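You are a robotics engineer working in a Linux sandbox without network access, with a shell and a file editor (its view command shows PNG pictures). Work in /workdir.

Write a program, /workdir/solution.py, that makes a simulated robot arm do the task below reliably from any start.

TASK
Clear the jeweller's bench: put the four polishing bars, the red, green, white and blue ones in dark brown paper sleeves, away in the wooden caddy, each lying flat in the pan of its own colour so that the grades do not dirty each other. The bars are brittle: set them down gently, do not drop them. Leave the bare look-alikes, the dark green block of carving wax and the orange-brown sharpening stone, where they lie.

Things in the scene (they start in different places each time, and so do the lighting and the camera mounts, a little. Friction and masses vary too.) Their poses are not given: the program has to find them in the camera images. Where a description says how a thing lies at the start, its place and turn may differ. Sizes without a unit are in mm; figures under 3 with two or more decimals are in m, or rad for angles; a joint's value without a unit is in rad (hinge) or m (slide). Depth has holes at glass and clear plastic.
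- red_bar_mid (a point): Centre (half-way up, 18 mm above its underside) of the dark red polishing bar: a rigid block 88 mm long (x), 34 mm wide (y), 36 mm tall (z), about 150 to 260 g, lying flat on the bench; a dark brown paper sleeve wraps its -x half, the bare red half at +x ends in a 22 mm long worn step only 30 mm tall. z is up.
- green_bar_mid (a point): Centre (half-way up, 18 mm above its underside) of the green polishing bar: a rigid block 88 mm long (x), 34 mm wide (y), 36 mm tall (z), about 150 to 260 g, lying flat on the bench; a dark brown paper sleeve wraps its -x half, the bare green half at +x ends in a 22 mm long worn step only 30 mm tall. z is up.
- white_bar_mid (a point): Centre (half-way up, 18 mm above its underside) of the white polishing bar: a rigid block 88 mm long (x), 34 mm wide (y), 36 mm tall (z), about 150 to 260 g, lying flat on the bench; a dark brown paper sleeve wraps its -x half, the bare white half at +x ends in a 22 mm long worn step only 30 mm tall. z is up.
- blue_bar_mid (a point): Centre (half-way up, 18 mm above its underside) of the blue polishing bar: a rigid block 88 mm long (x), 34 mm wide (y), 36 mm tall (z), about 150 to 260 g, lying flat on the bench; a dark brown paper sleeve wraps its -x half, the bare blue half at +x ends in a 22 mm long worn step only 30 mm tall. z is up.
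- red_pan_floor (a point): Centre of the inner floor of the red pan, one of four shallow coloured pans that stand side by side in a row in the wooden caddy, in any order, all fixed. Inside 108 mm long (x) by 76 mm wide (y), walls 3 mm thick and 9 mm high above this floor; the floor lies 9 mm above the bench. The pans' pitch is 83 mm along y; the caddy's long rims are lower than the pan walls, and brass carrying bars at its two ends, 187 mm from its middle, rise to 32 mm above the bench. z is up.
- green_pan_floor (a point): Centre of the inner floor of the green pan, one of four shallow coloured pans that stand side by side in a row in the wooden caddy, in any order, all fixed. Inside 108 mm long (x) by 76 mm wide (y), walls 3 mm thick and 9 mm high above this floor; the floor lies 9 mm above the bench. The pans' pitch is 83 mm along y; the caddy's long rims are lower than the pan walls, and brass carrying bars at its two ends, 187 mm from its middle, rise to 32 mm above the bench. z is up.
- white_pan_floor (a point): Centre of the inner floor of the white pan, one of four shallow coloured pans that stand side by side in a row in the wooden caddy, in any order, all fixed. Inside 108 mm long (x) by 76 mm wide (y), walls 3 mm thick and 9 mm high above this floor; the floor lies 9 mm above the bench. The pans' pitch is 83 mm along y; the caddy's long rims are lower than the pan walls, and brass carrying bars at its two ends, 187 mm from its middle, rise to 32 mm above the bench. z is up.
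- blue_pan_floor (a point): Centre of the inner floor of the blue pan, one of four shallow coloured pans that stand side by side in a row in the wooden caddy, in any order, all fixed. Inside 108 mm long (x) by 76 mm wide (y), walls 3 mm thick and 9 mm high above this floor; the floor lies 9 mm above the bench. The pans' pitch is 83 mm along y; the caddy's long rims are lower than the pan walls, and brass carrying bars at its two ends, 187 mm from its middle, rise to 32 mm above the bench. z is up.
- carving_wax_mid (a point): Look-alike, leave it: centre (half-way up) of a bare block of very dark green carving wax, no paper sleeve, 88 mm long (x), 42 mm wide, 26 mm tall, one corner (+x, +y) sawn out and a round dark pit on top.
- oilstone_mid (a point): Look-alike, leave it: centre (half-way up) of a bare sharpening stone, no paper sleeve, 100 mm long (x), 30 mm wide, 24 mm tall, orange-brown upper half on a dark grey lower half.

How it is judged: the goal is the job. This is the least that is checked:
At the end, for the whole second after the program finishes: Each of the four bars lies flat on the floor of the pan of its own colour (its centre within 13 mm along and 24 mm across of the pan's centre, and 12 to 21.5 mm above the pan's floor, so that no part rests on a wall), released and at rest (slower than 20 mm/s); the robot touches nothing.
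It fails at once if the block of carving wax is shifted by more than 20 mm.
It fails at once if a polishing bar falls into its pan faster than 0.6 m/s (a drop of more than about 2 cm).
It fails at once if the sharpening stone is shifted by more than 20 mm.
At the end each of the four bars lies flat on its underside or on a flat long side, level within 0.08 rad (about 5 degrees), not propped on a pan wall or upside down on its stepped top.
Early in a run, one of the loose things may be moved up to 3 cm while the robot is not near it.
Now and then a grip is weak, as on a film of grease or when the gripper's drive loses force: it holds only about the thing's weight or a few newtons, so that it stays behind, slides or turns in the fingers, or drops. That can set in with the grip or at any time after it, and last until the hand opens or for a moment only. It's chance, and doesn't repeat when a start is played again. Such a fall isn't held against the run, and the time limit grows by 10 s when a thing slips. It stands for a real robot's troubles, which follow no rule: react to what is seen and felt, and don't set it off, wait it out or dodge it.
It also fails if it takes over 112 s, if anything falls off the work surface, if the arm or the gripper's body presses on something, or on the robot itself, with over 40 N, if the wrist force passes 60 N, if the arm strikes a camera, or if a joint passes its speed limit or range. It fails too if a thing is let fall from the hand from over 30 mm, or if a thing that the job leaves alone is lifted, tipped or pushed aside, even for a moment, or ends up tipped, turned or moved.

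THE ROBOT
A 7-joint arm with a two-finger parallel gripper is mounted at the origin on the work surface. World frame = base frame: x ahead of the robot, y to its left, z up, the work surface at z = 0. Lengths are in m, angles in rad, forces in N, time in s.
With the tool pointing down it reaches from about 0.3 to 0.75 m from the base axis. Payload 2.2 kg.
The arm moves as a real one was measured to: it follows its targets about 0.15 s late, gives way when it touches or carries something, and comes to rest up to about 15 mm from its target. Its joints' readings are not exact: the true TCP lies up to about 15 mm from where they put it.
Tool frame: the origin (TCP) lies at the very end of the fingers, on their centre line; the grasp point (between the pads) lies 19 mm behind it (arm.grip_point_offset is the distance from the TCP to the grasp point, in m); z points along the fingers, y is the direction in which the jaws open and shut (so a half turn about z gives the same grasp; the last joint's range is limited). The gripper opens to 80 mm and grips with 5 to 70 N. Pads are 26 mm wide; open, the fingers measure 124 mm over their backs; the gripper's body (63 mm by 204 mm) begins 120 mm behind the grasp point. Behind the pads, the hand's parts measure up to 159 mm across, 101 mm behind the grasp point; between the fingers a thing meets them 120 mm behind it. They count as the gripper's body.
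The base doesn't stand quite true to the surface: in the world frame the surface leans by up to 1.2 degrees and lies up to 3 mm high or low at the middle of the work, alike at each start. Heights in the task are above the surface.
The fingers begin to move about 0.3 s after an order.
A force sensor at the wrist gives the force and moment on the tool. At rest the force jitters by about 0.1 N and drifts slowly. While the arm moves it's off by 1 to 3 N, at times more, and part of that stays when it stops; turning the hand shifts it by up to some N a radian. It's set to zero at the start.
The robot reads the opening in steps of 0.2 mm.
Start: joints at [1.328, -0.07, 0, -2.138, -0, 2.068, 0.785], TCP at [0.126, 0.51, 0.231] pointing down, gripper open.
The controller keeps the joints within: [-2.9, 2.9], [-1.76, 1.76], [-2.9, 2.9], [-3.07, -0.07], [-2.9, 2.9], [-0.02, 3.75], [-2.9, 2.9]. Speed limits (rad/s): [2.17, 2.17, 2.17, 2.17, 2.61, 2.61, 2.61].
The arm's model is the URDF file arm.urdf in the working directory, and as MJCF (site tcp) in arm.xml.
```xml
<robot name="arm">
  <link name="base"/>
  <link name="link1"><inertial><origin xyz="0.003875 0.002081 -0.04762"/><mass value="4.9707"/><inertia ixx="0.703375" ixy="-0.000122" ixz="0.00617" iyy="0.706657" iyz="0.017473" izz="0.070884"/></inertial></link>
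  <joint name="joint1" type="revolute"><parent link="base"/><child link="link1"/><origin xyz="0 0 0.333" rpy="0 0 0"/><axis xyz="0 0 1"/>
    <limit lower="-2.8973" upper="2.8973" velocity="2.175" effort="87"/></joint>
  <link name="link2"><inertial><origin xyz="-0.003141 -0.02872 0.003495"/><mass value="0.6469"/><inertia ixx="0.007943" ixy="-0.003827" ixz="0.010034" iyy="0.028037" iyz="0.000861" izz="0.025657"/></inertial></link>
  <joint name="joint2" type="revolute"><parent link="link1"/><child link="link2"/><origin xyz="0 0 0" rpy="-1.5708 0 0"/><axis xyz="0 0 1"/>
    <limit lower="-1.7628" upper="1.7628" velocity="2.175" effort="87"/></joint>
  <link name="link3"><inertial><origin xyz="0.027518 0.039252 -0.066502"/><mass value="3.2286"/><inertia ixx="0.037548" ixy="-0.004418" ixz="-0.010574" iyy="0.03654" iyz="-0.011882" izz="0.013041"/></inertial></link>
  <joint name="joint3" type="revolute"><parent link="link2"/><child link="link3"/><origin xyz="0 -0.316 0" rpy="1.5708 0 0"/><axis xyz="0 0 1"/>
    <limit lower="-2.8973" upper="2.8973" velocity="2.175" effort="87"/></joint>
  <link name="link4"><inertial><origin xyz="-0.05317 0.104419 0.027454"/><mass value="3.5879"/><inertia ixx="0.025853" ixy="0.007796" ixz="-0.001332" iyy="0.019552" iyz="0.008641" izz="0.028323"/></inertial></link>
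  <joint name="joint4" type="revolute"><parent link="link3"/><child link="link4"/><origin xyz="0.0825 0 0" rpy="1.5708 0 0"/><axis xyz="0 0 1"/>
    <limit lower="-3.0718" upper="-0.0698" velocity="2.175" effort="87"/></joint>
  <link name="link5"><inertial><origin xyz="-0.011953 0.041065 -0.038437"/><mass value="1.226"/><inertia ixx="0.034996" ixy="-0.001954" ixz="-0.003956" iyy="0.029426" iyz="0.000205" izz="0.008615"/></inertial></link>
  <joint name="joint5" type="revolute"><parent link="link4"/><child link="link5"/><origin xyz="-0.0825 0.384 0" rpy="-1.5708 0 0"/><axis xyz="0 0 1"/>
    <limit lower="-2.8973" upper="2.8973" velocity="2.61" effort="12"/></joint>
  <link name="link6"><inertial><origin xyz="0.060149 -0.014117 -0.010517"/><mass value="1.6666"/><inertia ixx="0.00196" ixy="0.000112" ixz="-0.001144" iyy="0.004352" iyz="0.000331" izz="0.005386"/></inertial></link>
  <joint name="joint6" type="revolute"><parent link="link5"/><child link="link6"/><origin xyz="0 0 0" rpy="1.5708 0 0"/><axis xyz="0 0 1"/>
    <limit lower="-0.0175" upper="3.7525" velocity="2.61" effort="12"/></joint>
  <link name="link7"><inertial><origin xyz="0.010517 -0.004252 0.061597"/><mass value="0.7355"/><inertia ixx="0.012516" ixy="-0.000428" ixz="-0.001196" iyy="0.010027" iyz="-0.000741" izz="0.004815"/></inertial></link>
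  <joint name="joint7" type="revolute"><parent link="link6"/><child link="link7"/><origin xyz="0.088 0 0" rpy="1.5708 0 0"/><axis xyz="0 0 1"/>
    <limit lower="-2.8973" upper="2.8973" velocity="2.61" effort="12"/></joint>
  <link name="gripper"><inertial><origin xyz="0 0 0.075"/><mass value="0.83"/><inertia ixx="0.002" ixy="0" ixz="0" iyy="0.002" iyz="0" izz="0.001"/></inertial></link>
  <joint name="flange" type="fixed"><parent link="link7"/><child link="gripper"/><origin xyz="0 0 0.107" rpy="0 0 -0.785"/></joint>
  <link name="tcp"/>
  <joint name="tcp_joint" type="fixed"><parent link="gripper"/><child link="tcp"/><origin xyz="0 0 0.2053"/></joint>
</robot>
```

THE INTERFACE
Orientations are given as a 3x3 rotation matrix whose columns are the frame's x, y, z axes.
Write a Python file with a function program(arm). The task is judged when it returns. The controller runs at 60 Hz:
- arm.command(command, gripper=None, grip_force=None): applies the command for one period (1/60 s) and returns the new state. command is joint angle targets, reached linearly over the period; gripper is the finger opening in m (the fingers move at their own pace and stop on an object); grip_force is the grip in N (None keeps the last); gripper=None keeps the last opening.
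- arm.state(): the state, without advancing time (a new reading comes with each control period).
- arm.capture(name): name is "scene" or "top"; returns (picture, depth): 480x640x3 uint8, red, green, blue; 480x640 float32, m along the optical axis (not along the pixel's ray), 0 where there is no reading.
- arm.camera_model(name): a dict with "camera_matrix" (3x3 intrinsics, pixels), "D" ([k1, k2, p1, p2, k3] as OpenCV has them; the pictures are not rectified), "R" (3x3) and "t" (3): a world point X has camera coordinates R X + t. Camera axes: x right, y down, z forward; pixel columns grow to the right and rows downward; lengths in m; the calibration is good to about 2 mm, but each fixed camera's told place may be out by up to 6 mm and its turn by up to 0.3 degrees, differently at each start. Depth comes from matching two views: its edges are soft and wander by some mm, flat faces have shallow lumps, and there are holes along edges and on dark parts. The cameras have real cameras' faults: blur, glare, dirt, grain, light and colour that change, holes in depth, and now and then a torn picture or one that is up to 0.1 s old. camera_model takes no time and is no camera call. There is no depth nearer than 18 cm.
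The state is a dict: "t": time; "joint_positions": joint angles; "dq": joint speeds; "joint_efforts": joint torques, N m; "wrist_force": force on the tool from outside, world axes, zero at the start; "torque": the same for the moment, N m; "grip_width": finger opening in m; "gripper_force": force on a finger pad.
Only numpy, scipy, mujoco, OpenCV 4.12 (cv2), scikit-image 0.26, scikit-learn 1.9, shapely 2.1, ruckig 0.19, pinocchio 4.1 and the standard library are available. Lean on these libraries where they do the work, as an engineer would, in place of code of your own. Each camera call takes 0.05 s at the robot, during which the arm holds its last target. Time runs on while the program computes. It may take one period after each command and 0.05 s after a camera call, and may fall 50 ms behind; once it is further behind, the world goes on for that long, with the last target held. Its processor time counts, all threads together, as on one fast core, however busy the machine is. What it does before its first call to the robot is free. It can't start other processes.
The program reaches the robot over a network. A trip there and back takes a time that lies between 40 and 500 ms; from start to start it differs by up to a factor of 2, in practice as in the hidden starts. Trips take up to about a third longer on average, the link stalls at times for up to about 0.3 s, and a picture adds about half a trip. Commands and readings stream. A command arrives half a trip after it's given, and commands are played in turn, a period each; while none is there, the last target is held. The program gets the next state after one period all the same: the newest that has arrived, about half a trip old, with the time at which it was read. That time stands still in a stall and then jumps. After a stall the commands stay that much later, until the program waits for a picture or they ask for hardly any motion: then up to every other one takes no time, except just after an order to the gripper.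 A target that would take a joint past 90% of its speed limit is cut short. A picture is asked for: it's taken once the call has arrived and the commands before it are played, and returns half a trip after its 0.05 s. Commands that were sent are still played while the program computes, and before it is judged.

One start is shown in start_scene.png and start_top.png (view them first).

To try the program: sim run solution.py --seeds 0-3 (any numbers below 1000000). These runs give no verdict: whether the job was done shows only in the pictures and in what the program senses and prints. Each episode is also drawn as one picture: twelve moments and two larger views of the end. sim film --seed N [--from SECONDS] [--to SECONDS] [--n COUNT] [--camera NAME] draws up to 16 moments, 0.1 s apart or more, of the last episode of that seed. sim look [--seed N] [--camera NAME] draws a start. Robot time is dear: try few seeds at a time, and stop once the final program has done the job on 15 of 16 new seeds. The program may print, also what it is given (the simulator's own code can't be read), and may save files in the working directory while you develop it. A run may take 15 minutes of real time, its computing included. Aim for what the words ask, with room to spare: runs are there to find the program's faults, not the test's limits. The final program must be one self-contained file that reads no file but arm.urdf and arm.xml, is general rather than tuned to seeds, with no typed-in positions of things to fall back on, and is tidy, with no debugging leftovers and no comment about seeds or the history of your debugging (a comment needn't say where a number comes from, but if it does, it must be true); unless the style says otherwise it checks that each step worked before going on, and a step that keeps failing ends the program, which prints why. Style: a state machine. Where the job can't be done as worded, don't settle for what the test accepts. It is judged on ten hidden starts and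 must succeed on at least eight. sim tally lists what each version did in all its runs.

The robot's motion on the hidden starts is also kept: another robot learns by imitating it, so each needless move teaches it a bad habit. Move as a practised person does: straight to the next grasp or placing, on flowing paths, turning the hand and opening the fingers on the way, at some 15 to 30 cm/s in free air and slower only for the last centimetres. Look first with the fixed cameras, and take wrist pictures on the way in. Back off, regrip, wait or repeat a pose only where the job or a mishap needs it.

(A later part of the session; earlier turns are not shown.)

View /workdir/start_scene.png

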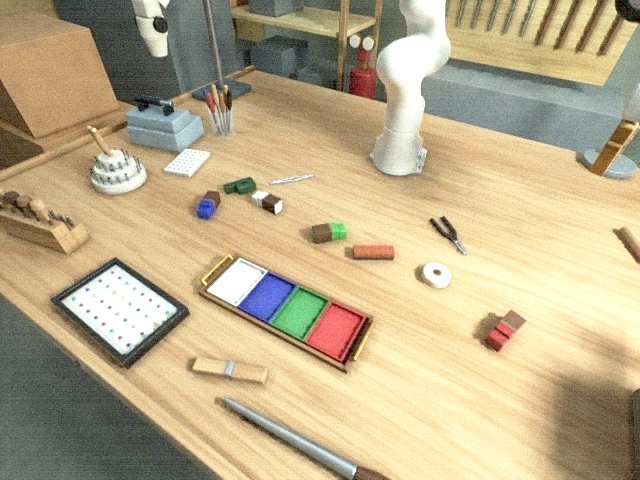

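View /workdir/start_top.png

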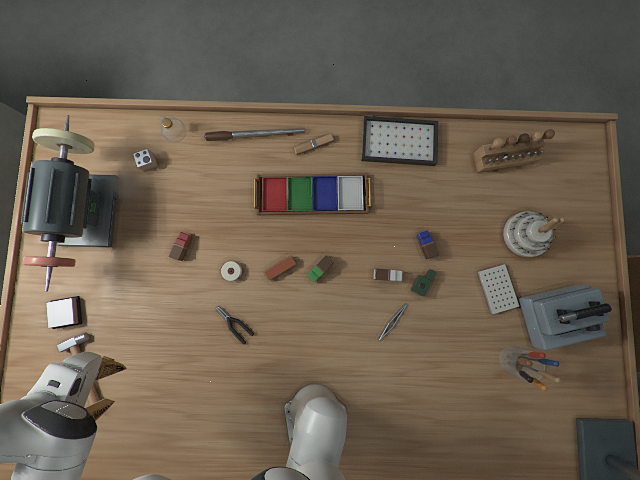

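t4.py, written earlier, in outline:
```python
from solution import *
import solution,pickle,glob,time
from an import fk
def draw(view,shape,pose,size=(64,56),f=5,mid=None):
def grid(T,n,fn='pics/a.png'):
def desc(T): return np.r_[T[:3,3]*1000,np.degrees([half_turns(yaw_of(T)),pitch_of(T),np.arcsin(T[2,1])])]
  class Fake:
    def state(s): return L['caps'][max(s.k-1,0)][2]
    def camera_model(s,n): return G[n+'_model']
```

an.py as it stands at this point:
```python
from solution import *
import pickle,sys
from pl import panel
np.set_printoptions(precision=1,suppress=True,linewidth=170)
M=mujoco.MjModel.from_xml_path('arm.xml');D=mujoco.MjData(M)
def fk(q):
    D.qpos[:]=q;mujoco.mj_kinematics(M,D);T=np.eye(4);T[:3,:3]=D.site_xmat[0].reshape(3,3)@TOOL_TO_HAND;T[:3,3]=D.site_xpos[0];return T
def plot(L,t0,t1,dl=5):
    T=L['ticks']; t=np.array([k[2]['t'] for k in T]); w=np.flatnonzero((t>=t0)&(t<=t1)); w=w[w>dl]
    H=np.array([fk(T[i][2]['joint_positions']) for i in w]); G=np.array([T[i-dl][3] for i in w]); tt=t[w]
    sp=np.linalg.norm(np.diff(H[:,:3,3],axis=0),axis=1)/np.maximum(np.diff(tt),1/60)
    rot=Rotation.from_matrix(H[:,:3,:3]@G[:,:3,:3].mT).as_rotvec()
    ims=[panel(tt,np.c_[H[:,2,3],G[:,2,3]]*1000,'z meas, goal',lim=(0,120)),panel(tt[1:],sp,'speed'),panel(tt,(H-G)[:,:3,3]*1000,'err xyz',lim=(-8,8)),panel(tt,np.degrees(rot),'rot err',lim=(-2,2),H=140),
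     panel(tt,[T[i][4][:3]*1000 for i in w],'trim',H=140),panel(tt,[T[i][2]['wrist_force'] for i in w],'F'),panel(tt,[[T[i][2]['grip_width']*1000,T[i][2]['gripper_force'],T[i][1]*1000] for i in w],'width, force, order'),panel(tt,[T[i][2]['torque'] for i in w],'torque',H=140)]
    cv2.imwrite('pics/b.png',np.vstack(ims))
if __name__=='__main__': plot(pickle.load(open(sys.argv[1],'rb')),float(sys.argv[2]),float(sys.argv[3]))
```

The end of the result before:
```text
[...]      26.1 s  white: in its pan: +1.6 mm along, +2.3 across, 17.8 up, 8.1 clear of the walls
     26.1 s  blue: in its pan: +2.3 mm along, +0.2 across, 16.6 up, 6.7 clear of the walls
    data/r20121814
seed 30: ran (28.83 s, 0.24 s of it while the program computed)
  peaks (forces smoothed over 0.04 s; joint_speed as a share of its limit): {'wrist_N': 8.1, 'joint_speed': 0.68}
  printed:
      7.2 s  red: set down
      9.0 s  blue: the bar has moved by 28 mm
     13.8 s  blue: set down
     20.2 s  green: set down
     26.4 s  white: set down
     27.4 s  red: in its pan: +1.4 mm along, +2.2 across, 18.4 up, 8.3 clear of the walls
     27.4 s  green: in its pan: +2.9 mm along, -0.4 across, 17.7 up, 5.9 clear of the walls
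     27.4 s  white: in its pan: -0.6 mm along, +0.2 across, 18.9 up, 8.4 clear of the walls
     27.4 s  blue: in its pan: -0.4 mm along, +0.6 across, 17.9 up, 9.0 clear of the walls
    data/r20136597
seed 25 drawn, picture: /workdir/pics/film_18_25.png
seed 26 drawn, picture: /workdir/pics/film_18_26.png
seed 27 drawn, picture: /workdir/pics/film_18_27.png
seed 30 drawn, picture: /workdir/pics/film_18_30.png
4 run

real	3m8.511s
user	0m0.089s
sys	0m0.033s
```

```bash
cd /workdir; cat > rv.py <<'E'
from t4 import *
import an,sys
def load(n):
    L=pickle.load(open(n+'/log.pkl','rb')); L['caps']=sum([pickle.load(open(f,'rb')) for f in sorted(glob.glob(n+'/caps*'))],[]); return L
if __name__=='__main__':
    L=load(sys.argv[1]); t0,t1=float(sys.argv[2]),float(sys.argv[3]); an.plot(L,t0,t1); T=[]
    for s in L['states']:
        if t0<=s[2]<=t1: print(s[0],round(s[2],2),s[3],np.array(s[4])*1000 if s[0]=='grip' else '',desc(s[5]) if s[5] is not None else '')
    for k,cp,kind,g,p,sup,cnt,mis in L['fits']:
        n,sh,st,*_=L['caps'][k]
        if not t0<=st['t']<=t1 or k<2: continue
        if np.allclose(cp,L['caps'][3][4]) and n=='top': n,sh=L['caps'][k-1][:2]
        c=Camera(L[n]); c.pose=cp; v=View(c,*sh); h=an.fk(st['joint_positions'])
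        print('  ',k,round(st['t'],2),kind,desc(p),(p-h)[:3,3]*1000,round(sup,2),cnt,round(mis,2))
        if kind=='bar': im=draw(v,BAR,p,(72,64),4); cv2.putText(im,f"{k} {st['t']:.1f} {sup:.2f}",(2,14),0,.5,(255,255,255)); T.append(im)
    grid(T,6)
E
python rv.py data/r20155005 13 29
```

View /workdir/pics/a.png

View /workdir/pics/b.png

View /workdir/pics/film_18_26.png

```text
align 14.24 blue  
grip 14.38 blue [62. 14.] 
carry 15.48 blue  [ 1.5  0.   7.   0.  -0.   0. ]
aim 17.5 blue  [ 1.5  0.   7.   0.  -0.   0. ]
lower 17.64 blue  [-7.2  0.5 14.1  0.1 14.5  0.1]
seat 18.68 blue  [-7.2  0.5 14.1  0.1 14.5  0.1]
aim 20.83 blue  [-6.1  0.2 12.4  0.1 14.5  0.1]
lower 20.98 blue  [-6.   0.  11.2  0.  14.5  0. ]
seat 21.51 blue  [-6.   0.  11.2  0.  14.5  0. ]
aim 23.41 blue  [-5.2 -0.2 11.3  0.  14.5  0. ]
lower 23.55 blue  [-5.3  0.5 10.7  0.1 14.5  0.1]
seat 24.08 blue  [-5.3  0.5 10.7  0.1 14.5  0.1]
release 25.26 blue  [-4.9 -0.2 11.3  0.1 14.5  0. ]
choose 25.72 blue  
approach 25.72 green  
align 27.42 green  
align 27.56 green  
grip 27.69 green [62. 14.] 
   8 14.38 31 [ 512.6 -429.3   59.3   84.9   -0.2    0.2] [-3.8  6.8 -1.8] 0.93 159 0.24
   8 14.38 bar [ 513.6 -429.3   17.5   86.    -0.     0. ] [ -2.7   6.8 -43.6] 0.92 119 0.15
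   9 17.64 16 [ 633.6 -136.2   46.9    2.8    0.2    0.2] [-6.3  8.2  1.2] 0.93 164 0.18
   9 17.64 bar [ 633.4 -135.3   53.5    3.     0.     0.1] [-6.6  9.1  7.8] 0.55 56 0.28
   9 17.64 bar [ 626.8 -136.2   60.2    3.    14.6    0.1] [-13.2   8.2  14.5] 0.88 34 0.17
   10 19.38 16 [ 644.4 -139.5   28.3    4.3  -14.5    0. ] [-6.7  5.9 -2.5] 0.9 179 0.21
   10 19.38 bar [ 635.8 -138.7   40.4    4.4   -0.1   -0.1] [-15.3   6.8   9.7] 0.87 54 0.19
   10 19.38 bar [ 638.1 -139.1   37.4    4.2   -3.8   -0.1] [-13.1   6.4   6.6] 0.88 51 0.14
   11 20.98 16 [ 645.9 -137.6   34.6    3.8  -14.6    0.3] [-6.5  6.7 -4.2] 0.95 185 0.19
   11 20.98 bar [ 637.4 -137.8   46.4    4.    -0.1    0.1] [-15.    6.5   7.6] 0.91 54 0.16
   11 20.98 bar [ 637.6 -138.3   42.8    3.8   -6.5    0.1] [-14.8   6.    3.9] 0.89 54 0.17
   12 22.07 16 [ 644.3 -140.2   27.     4.2  -14.6    0.1] [-7.   5.5 -2.9] 0.91 191 0.18
   12 22.07 bar [ 637.  -139.8   37.5    4.3   -0.1   -0.1] [-14.4   5.9   7.6] 0.96 56 0.12
   12 22.07 bar [ 638.1 -139.7   36.9    4.4   -3.2   -0.1] [-13.2   6.1   7. ] 0.91 55 0.14
   13 23.55 16 [ 644.  -137.9   33.1    4.   -14.5    0.3] [-7.   5.8 -4.7] 0.93 183 0.22
   13 23.55 bar [ 636.5 -137.3   44.3    4.2   -0.1    0.1] [-14.5   6.4   6.5] 0.95 56 0.15
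   13 23.55 bar [ 635.7 -137.5   43.     4.5   -3.5    0.1] [-15.3   6.2   5.3] 0.93 55 0.15
   14 24.61 16 [ 643.3 -139.4   27.1    4.   -14.6    0.1] [-6.8  5.7 -2.3] 0.93 187 0.19
   14 24.61 bar [ 635.9 -139.3   36.7    4.1   -0.1   -0. ] [-14.2   5.7   7.2] 0.93 57 0.13
   14 24.61 bar [ 636.3 -139.4   37.2    4.1   -0.1   -0.1] [-13.9   5.6   7.7] 0.95 57 0.11
   15 25.5 16 [ 644.8 -139.4   24.     3.9  -14.8    0.2] [-7.   5.6 -2.1] 0.91 189 0.2
   15 25.5 bar [ 637.5 -140.2   28.4    4.1   -0.    -0. ] [-14.3   4.8   2.3] 0.74 58 0.34
   16 27.56 31 [ 378.5 -209.2   61.    87.6   -0.6   -0. ] [-4.1  6.3  0.4] 0.85 195 0.28
   16 27.56 bar [ 366.4 -217.3   18.    76.1   -0.    -0. ] [-16.2  -1.9 -42.7] 0.41 111 0.37
   17 27.69 31 [ 377.9 -209.9   60.6   88.    -0.5   -0.1] [-5.2  5.9 -0.3] 0.9 194 0.23
   17 27.69 bar [ 351.2 -210.2   17.7   89.5    0.    -0. ] [-32.    5.6 -43.2] 0.92 106 0.15
```

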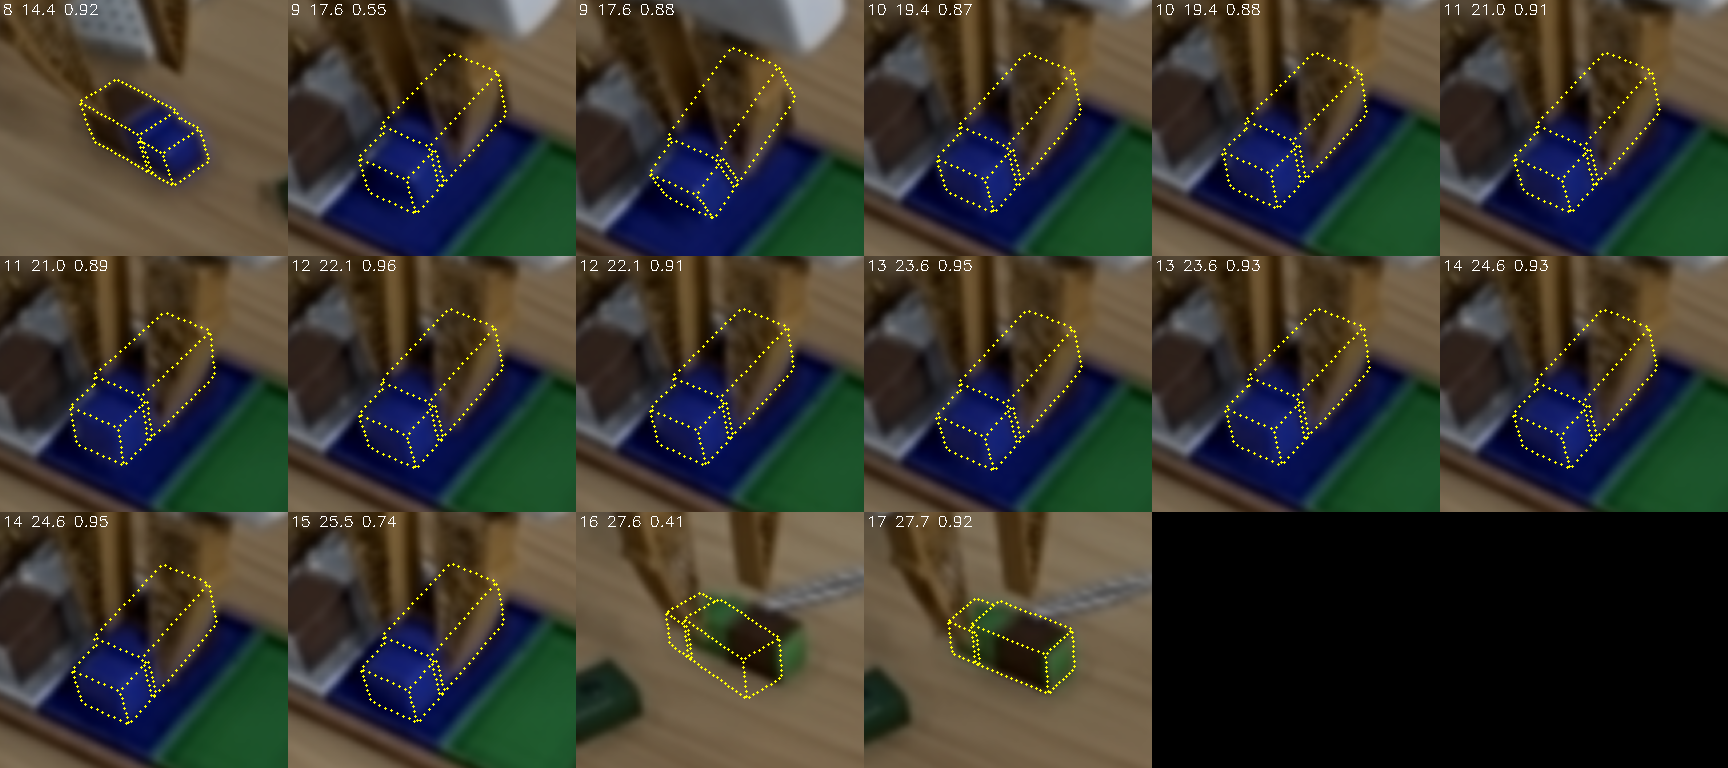

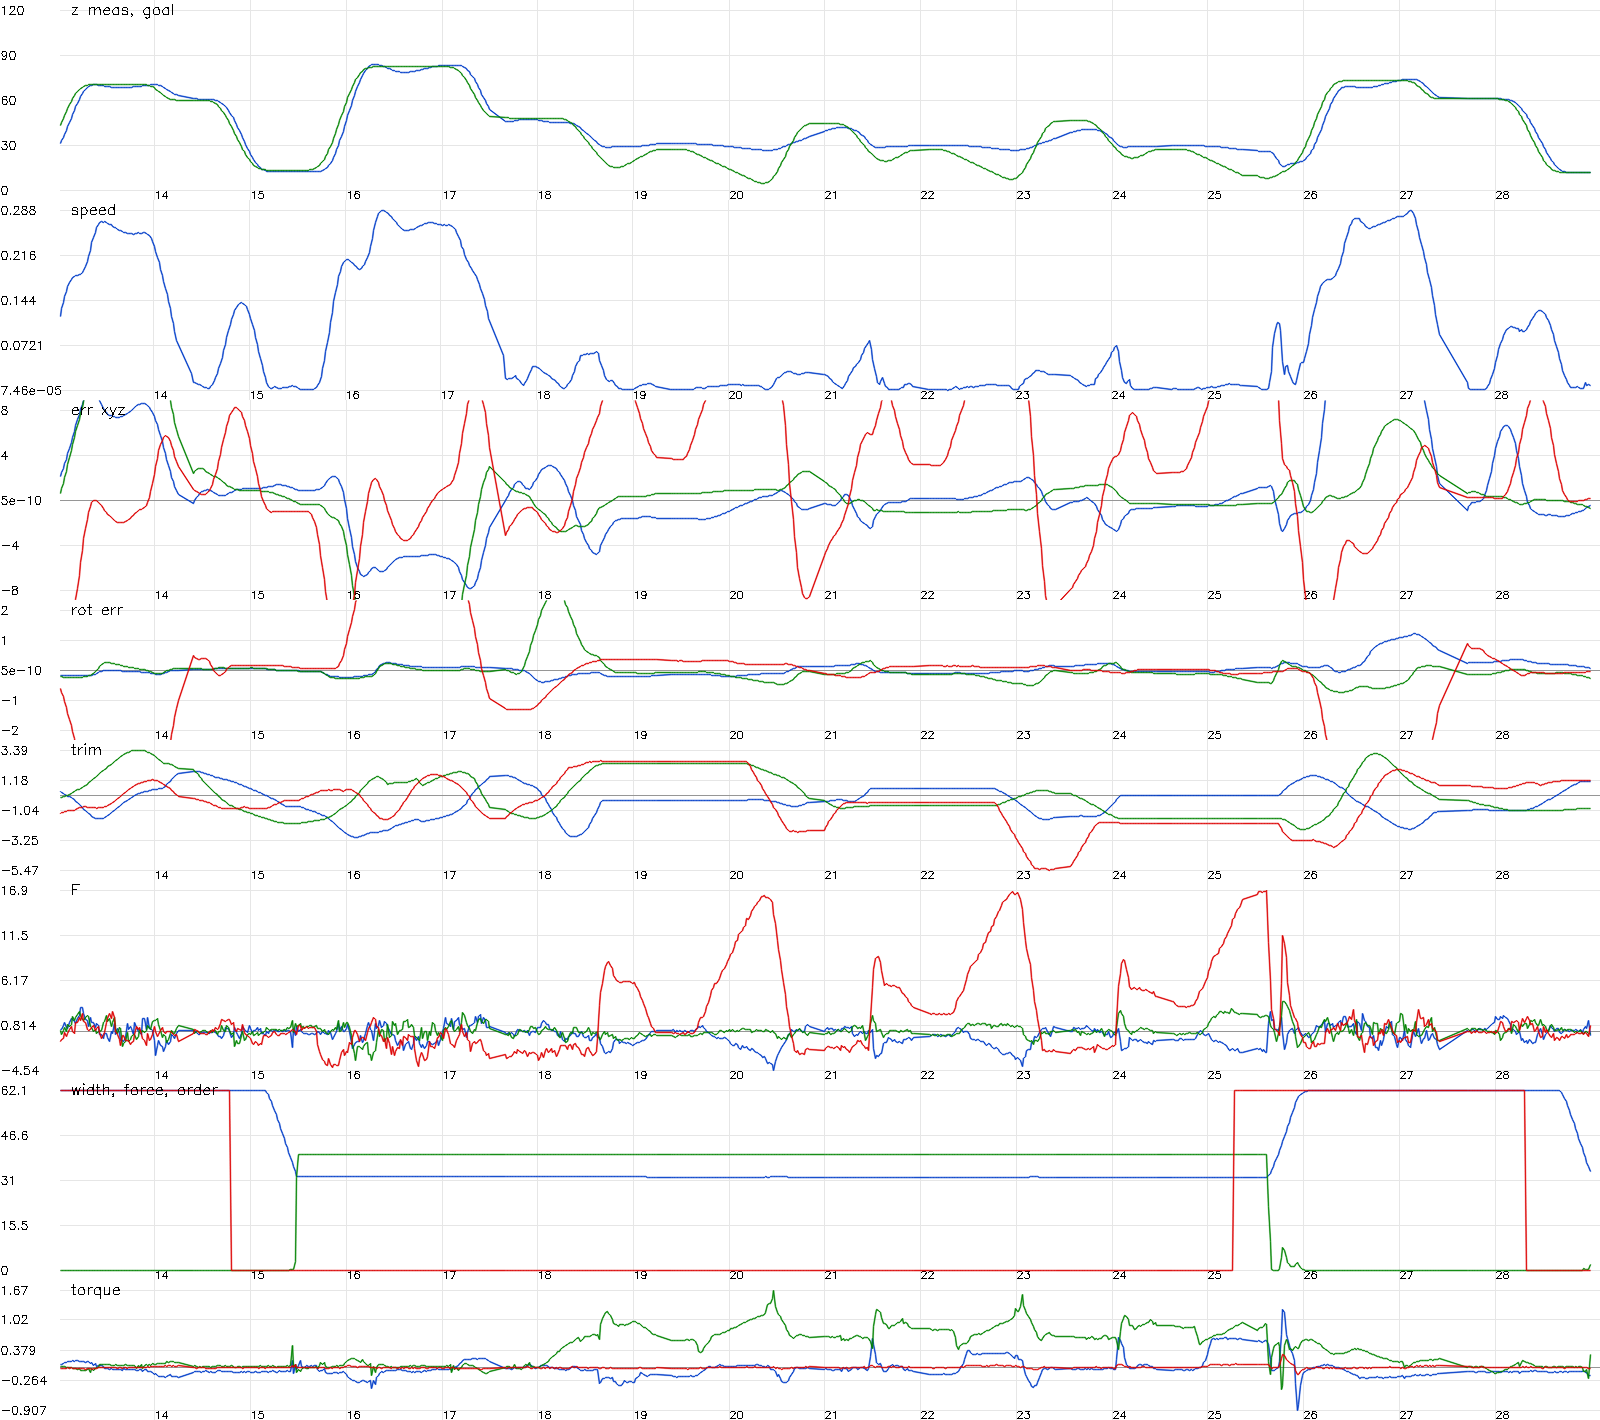

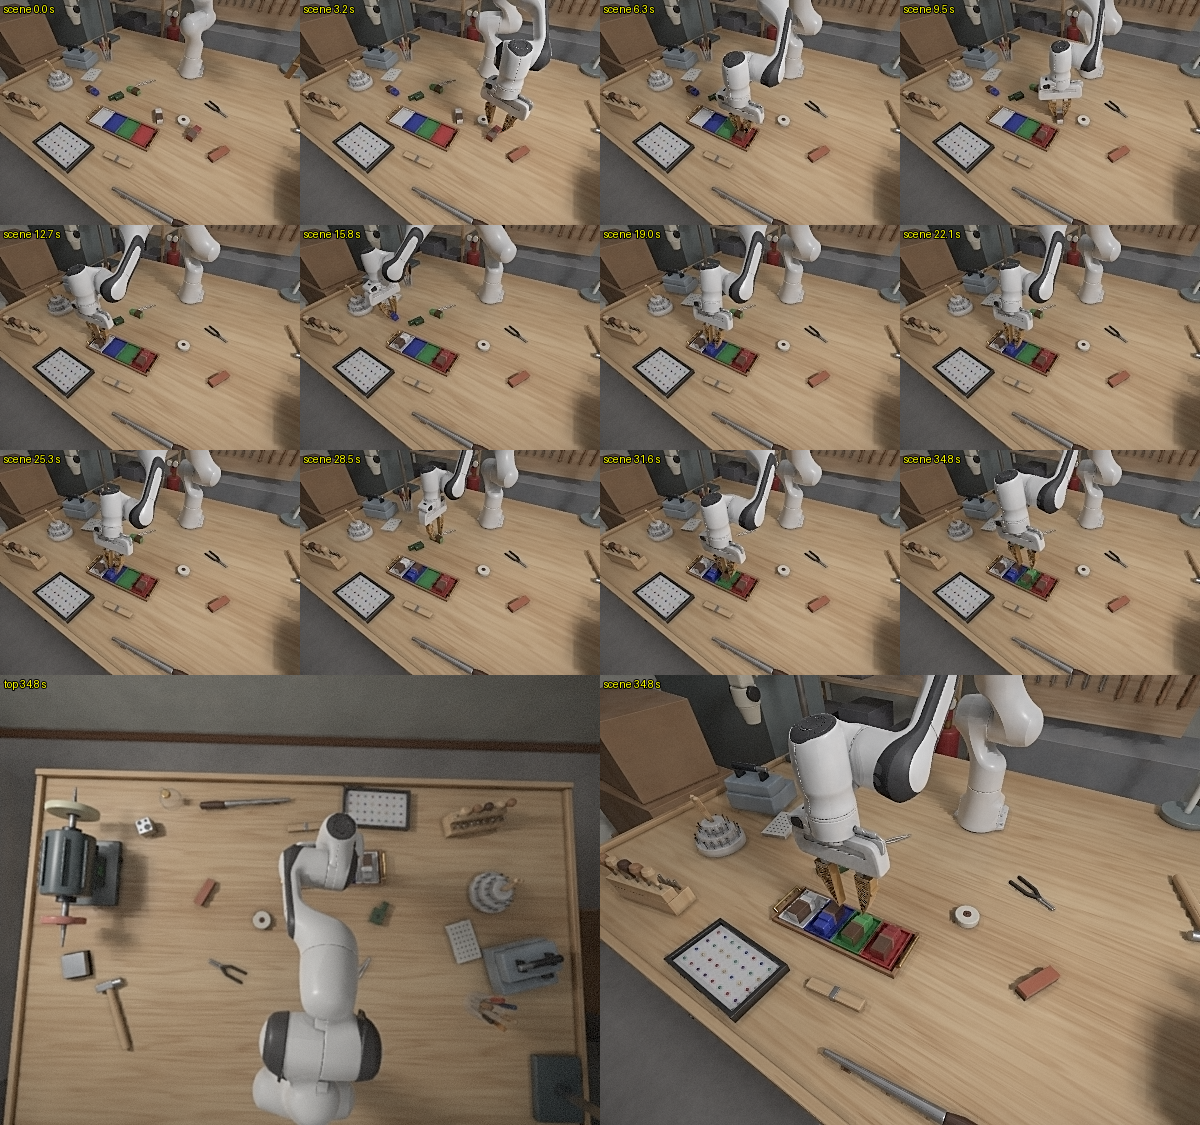

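```bash
cd /workdir; cat > t7.py <<'E'
from rv import *
T=[]
for n,ks in (('data/r20155005',(6,9,10,14)),('data/r20172488',None)):
    L=load(n); c=Camera(L['scene']); c.pose=L['caps'][-1][4]
    if ks is None: ks=[i for i,k in enumerate(L['caps']) if 26.5<k[2]['t']<30.5]; an.plot(L,22.5,31)
    for k in ks:
        _,sh,st,*_=L['caps'][k]; h=an.fk(st['joint_positions']); u,v,_=c.project(h[:3,3]); u,v=int(u),int(v)
        im=np.clip(sh[0][v-35:v+35,u-35:u+35,::-1]*1.6,0,255).astype(np.uint8)
        Z=cv2.transform(c.rays*sh[1][...,None],c.pose[:3])[v-35:v+35,u-35:u+35,2]
        T.append(np.vstack([cv2.resize(im,None,fx=6,fy=6,interpolation=cv2.INTER_CUBIC),cv2.resize(cv2.applyColorMap(np.clip(Z/.1*255,0,255).astype(np.uint8),cv2.COLORMAP_TURBO),None,fx=6,fy=6,interpolation=0)]))
grid(T,4,'pics/c.png'); print(L['pans']['green'][:3,3],load('data/r20155005')['pans']['blue'][:3,3])
E
python t7.py; python rv.py data/r20172488 22.5 31
```

View /workdir/pics/c.png

View /workdir/pics/b.png

```text
[ 0.6 -0.1  0. ] [ 0.6 -0.1  0. ]
choose 22.65 white  
approach 22.65 green  
align 24.13 green  
grip 24.25 green [62. 14.] 
carry 25.33 green  [ 1.4 -0.   6.4  0.   0.  -0. ]
aim 27.12 green  [ 1.4 -0.   6.4  0.   0.  -0. ]
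lower 27.24 green  [-2.2 -1.5  7.7  0.3  8.9 -0. ]
seat 28.14 green  [-2.2 -1.5  7.7  0.3  8.9 -0. ]
release 29.36 green  [-2.2 -1.8  7.7  0.3  8.9 -0. ]
choose 29.81 green  
inspect 29.81 green  
   14 24.25 31 [419.4  48.4  60.1  22.6   0.2   0.2] [-7.3 -1.8 -1.5] 0.9 156 0.32
   14 24.25 bar [421.   50.4  17.7  22.1  -0.   -0. ] [ -5.7   0.2 -43.9] 0.94 80 0.15
   15 27.24 16 [626.5 -77.4  47.5  -2.5   0.2   0.1] [-8.2  3.7 -0.1] 0.82 157 0.2
   15 27.24 bar [626.9 -77.4  52.5  -2.4   0.1   0. ] [-7.8  3.8  4.9] 0.56 57 0.36
   15 27.24 bar [624.1 -79.2  54.4  -2.2   9.   -0. ] [-10.6   1.9   6.7] 0.84 50 0.17
   16 28.61 16 [630.1 -79.4  26.9  -2.8  -8.8  -0.1] [-9.2  1.1 -3. ] 0.84 164 0.26
   16 28.61 bar [627.3 -79.5  35.6  -2.3   0.1  -0.3] [-12.1   1.    5.6] 0.85 53 0.32
   16 28.61 bar [627.8 -80.1  36.1  -2.3   4.   -0.3] [-11.6   0.3   6.1] 0.87 53 0.29
   17 29.57 16 [632.3 -79.8  24.5  -2.8  -9.2  -0.1] [-9.   0.7 -1.9] 0.8 171 0.27
   17 29.57 bar [629.4 -81.1  28.   -2.3   0.   -0. ] [-11.8  -0.6   1.6] 0.91 54 0.27
   18 30.76 bar [ 625.  -244.5   25.8   -4.1    4.    -0.1] [ -18.2 -164.8  -86.5] 0.95 139 0.14
   18 30.76 bar [628.9 -78.7  27.5  -2.7   5.5  -0. ] [-14.4   0.9 -84.9] 0.92 126 0.2
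   18 30.76 bar [634.3   4.4  26.6   2.7   1.4  -0.1] [ -9.   84.1 -85.8] 0.98 133 0.12
   18 30.76 bar [ 630.6 -160.7   26.5   -1.6    3.8   -0. ] [-12.6 -81.  -85.9] 0.96 121 0.15
```

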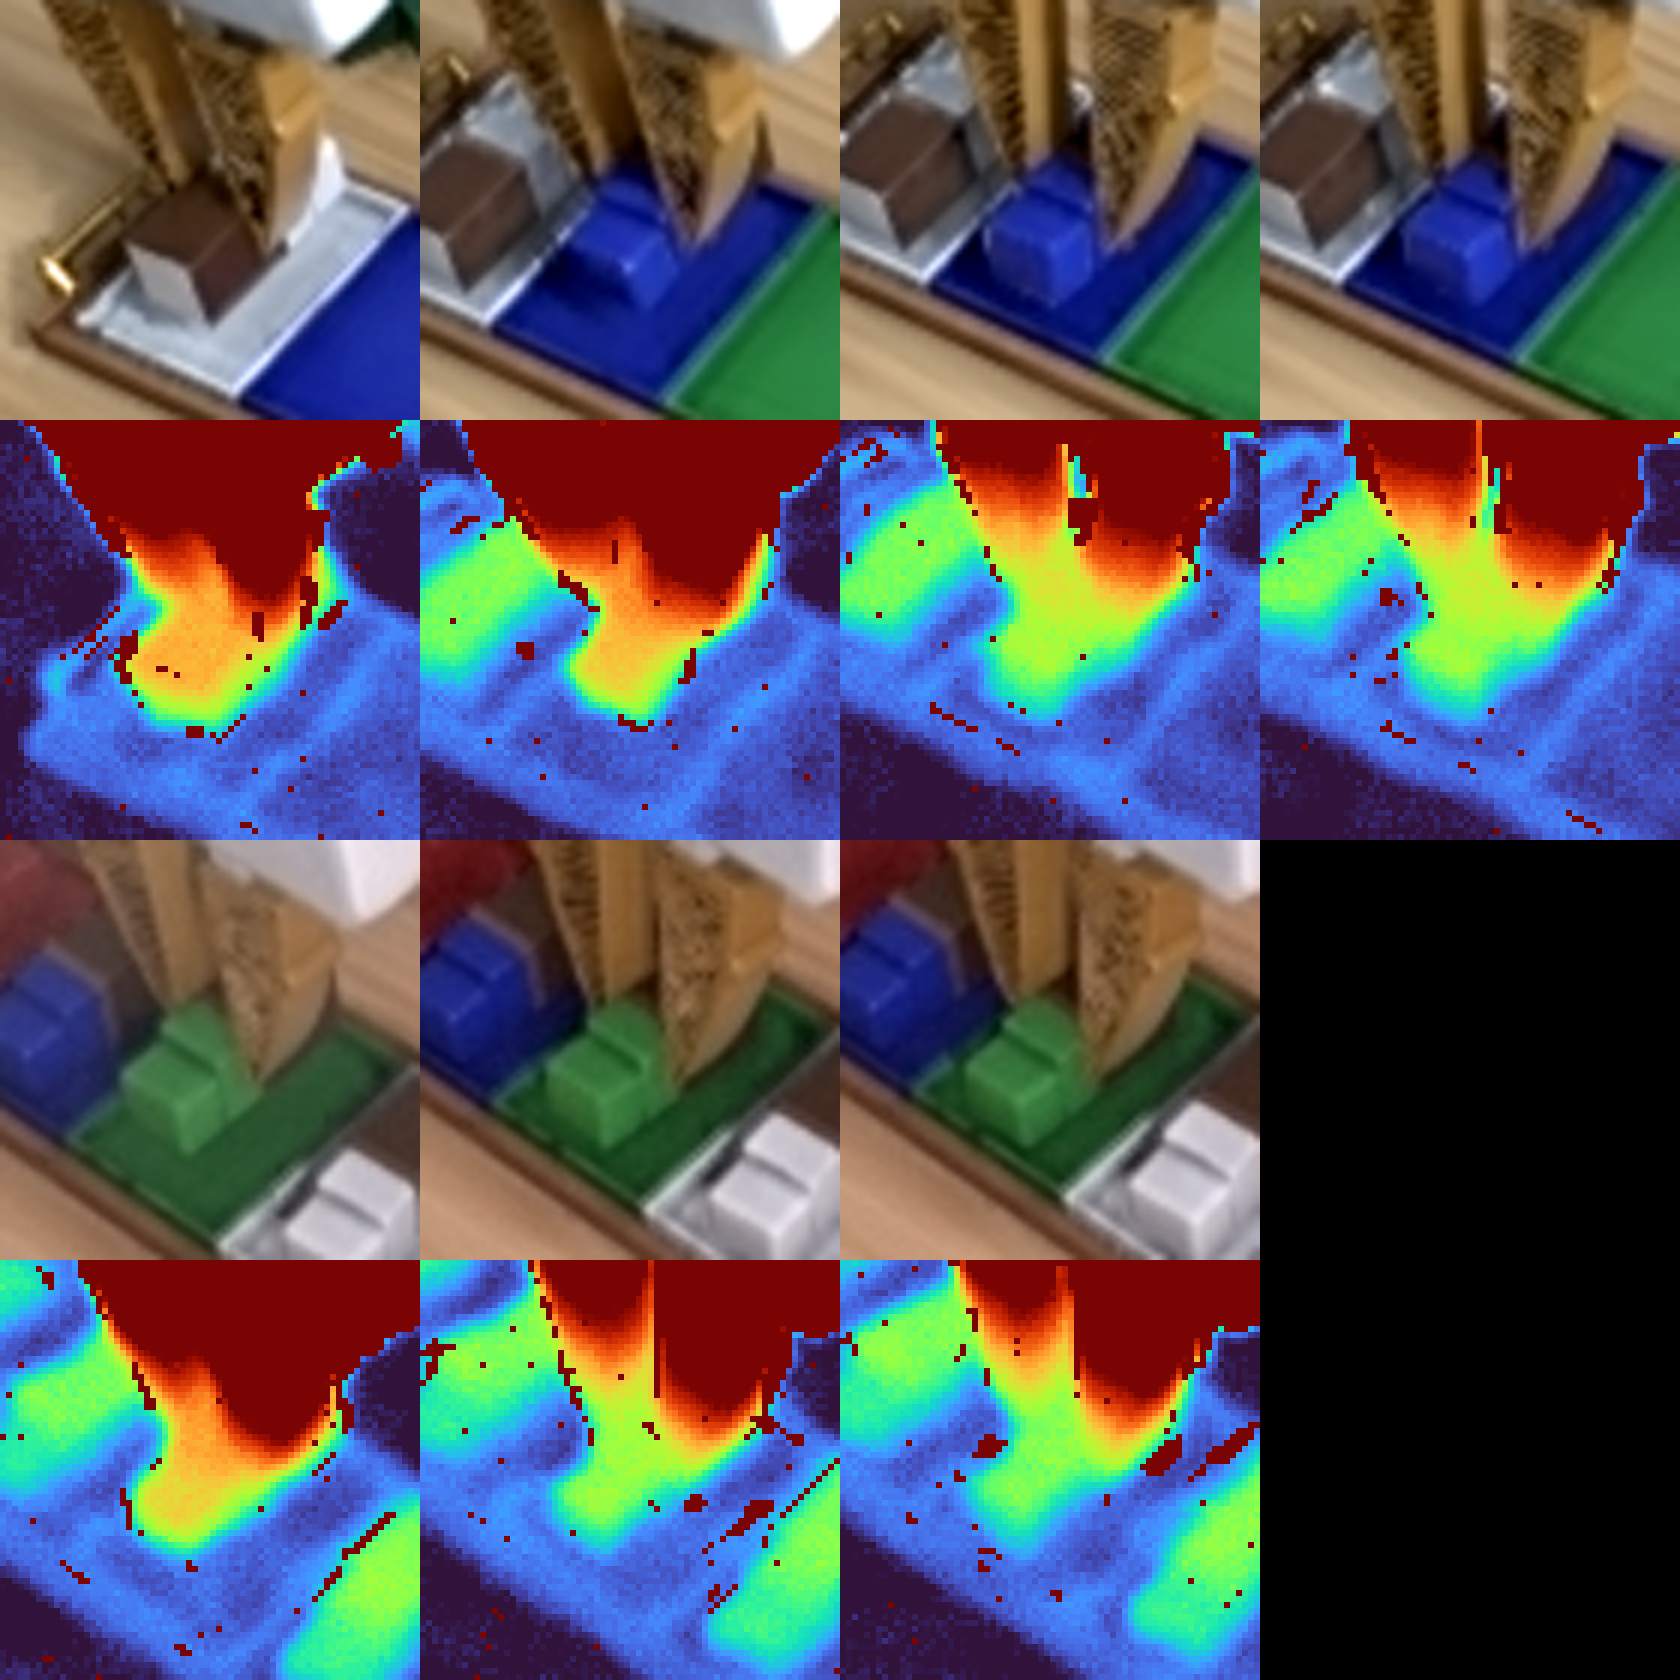

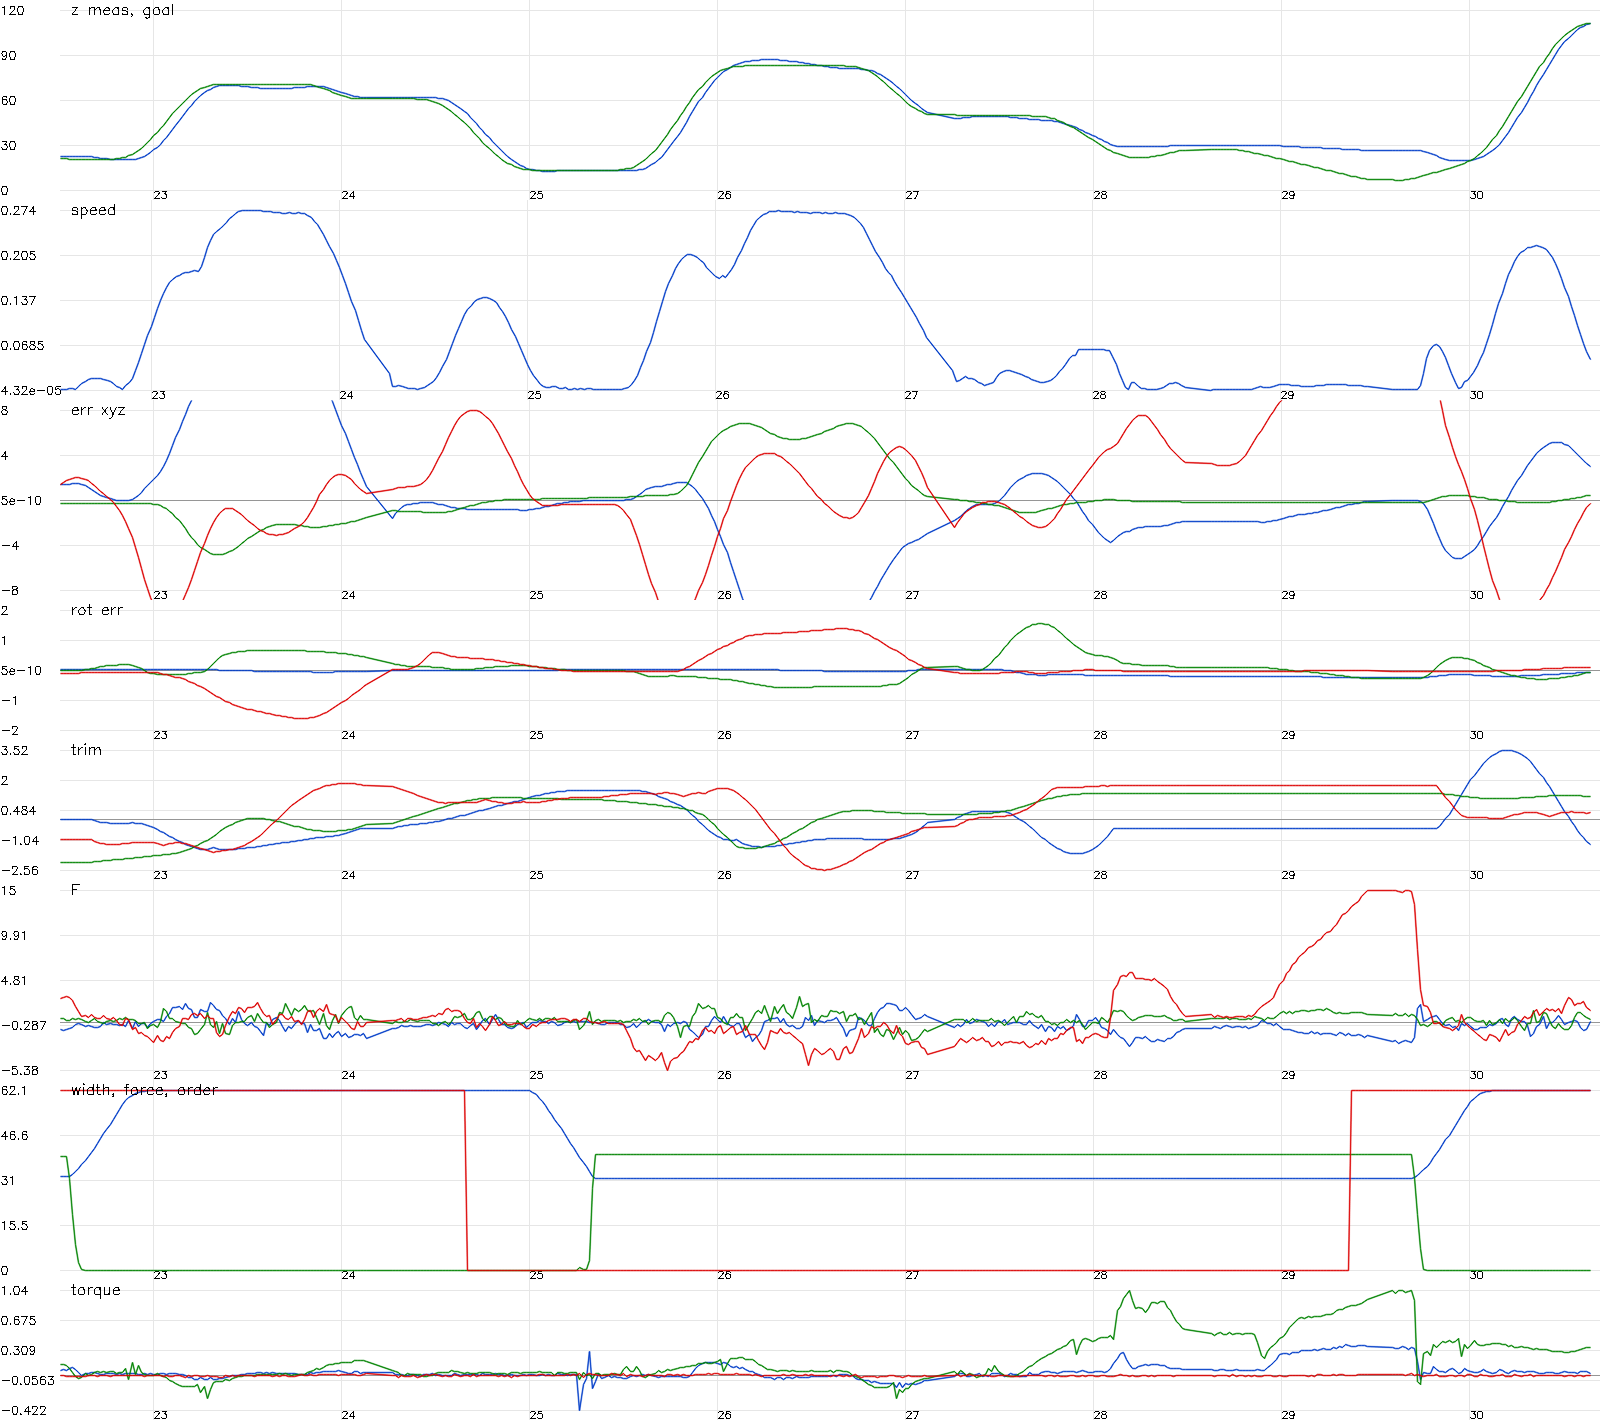

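```bash
cd /workdir; cat > t8.py <<'E'
from rv import *
rows=[]
for n in sys.argv[1:]:
    L=load(n); c=Camera(L['scene']); c.pose=L['caps'][-1][4]
    def at(tick): return next(k for k in L['caps'] if k[3]>=tick and k[0]=='scene')
    def handfit(cap):
        v=View(c,*cap[1]); H=HANDS[round(cap[2]['grip_width']/.002)]; g=an.fk(cap[2]['joint_positions']); f=fit_shape(v,H,g,HAND_SPREAD,HAND_STARTS); g[:3,3]=f.pose[:3,3]; return v,H,g
    vend=handfit(at([s for s in L['states'] if s[0]=='inspect'][-1][1]+20))
    for col in COLOURS:
        S=[s for s in L['states'] if s[3]==col]; names=[s[0] for s in S]
        if 'seat' in names: continue
        aim=[s for s in S if s[0]=='aim'][-1]; rel=[s for s in S if s[0]=='release'][-1]
        b=L['bars'][col]; flat=make_pose([*b[:2,3],.027],yaw_of(b)); fin=fit_shape(vend[0],BAR,flat,[.01,.01,.0003,.002,.002,.3],hand=vend[1:]).pose
        vr=handfit(at(rel[1])); true=to_local(vr[2],fin[:3,3]); v,H,g=handfit(at(aim[1]))
        out=[aim[5][:3,3]-true]
        for sp in (HELD_SPREAD,[.01,.01,.0005,.002,.002,.01],[.01,.01,.01,.002,.002,.01]):
            f=fit_shape(v,BAR,g@aim[5],sp,hand=(H,g)); out.append(to_local(g,f.pose[:3,3])-true)
        print(col[:3],'bare' if aim[5][0,0]>0 else 'slv ',*[o*1000 for o in out],round(f.support,2),'final',desc(np.linalg.inv(L['pans'][col])@fin)[:4],'free',desc(np.linalg.inv(L['pans'][col])@b)[[0,2,4]]); rows.append(out)
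rows=np.array(rows)*1000; print(rows.mean(0),rows.std(0))
E
python t8.py data/r201*
```

```text
red bare [-0.8 -1.2  1. ] [-2.  -0.8  1.3] [-2.8 -0.7  1. ] [-2.7 -0.7  1.6] 0.82 final [ 3.4  3.2 17.9 -2.9] free [ 3.4 17.  -1. ]
gre slv  [ 3.7 -0.6  0.4] [2.  0.2 0.9] [0.8 0.1 0.5] [1.1 0.7 1.3] 0.9 final [-0.9 -0.5 18.1 -0.5] free [-0.7 19.3 -0.2]
whi slv  [-0.5 -0.8  1.1] [-0.2 -1.5  1. ] [-0.1 -1.3  1.1] [-0.2 -1.4  0.7] 0.94 final [ 1.7  2.3 18.  -1.3] free [ 1.6 17.8 -0.5]
blu bare [-0.5 -2.3  1.4] [-0.9 -2.1  0.7] [-1.1 -2.1  1.3] [-1.6 -2.8 -0.2] 0.89 final [ 2.4  0.7 17.9  3.2] free [ 2.3 16.6 -0.6]
red bare [ 1.  -2.4  1. ] [ 0.2 -1.9  1.8] [-0.6 -1.8  1.1] [-0.4 -1.   2.7] 0.98 final [ 1.5  2.1 18.   0.7] free [ 1.4 18.4  0.3]
gre bare [-0.1 -0.7 -0.7] [-0.5 -0.9 -0.2] [-0.9 -1.3 -0.6] [-0.7 -0.9  0.4] 0.93 final [ 3.7 -0.1 18.  -0.8] free [ 2.9 17.7  2.6]
whi bare [ 0.6 -1.9 -0.2] [ 0.6 -0.1 -0.2] [ 0.3  2.  -0.2] [0.7 2.4 0.9] 0.93 final [ 0.3  0.1 18.   1.2] free [-0.6 18.9  3.5]
blu slv  [ 2.  -0.7 -2.8] [ 0.9 -2.2 -1.6] [-1.  -4.9 -2.7] [-0.8 -4.5 -1.5] 0.93 final [-0.5  0.8 18.  -1.8] free [-0.4 17.9  1.4]
red slv  [ 1.1 -2.2  1.4] [ 0.1 -1.   1.9] [-1.3 -0.4  1.5] [-1.1 -0.2  2.4] 0.9 final [ 1.9  0.7 18.   0.1] free [ 2.  17.9  1.5]
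gre slv  [ 4.9 -1.7  1.6] [ 3.1 -0.2  2. ] [0.9 0.  1.7] [1.  0.3 2.6] 0.96 final [-1.   1.  18.  -1.3] free [-1.2 17.4  0. ]
whi slv  [-2.7 -1.4  1.2] [-1.4 -1.1 -0.5] [-0.2  0.3  1.1] [-1.6 -1.5 -1.8] 0.9 final [ 2.3  0.3 18.   0.4] free [ 2.3 18.3  0. ]
red slv  [-3.  -2.4  1. ] [-3.  -3.   0.8] [-3.3 -4.1  1. ] [-3.2 -4.1  0.1] 0.89 final [ 2.9 -0.3 18.  -1.5] free [ 2.4 16.8  4. ]
whi bare [-0.1 -2.4 -0.4] [-0.4 -0.8 -1.2] [-0.5  0.7 -0.5] [-0.7  0.2 -1.4] 0.93 final [ 2.   0.2 18.   4.8] free [ 1.3 17.6  1.4]
blu bare [-1.1 -0.3  0.8] [-1.7 -0.8  2.1] [-3.  -1.6  0.8] [-2.6  0.4  5.8] 0.94 final [ 3.8  0.5 18.  -0.5] free [ 4.5 17.5  3.8]
[[ 0.3 -1.5  0.5]
 [-0.2 -1.1  0.6]
 [-0.9 -1.1  0.5]
 [-0.9 -0.9  1. ]] [[2.1 0.8 1.1]
 [1.6 0.9 1.1]
 [1.3 1.8 1.1]
 [1.3 1.8 2. ]]
```

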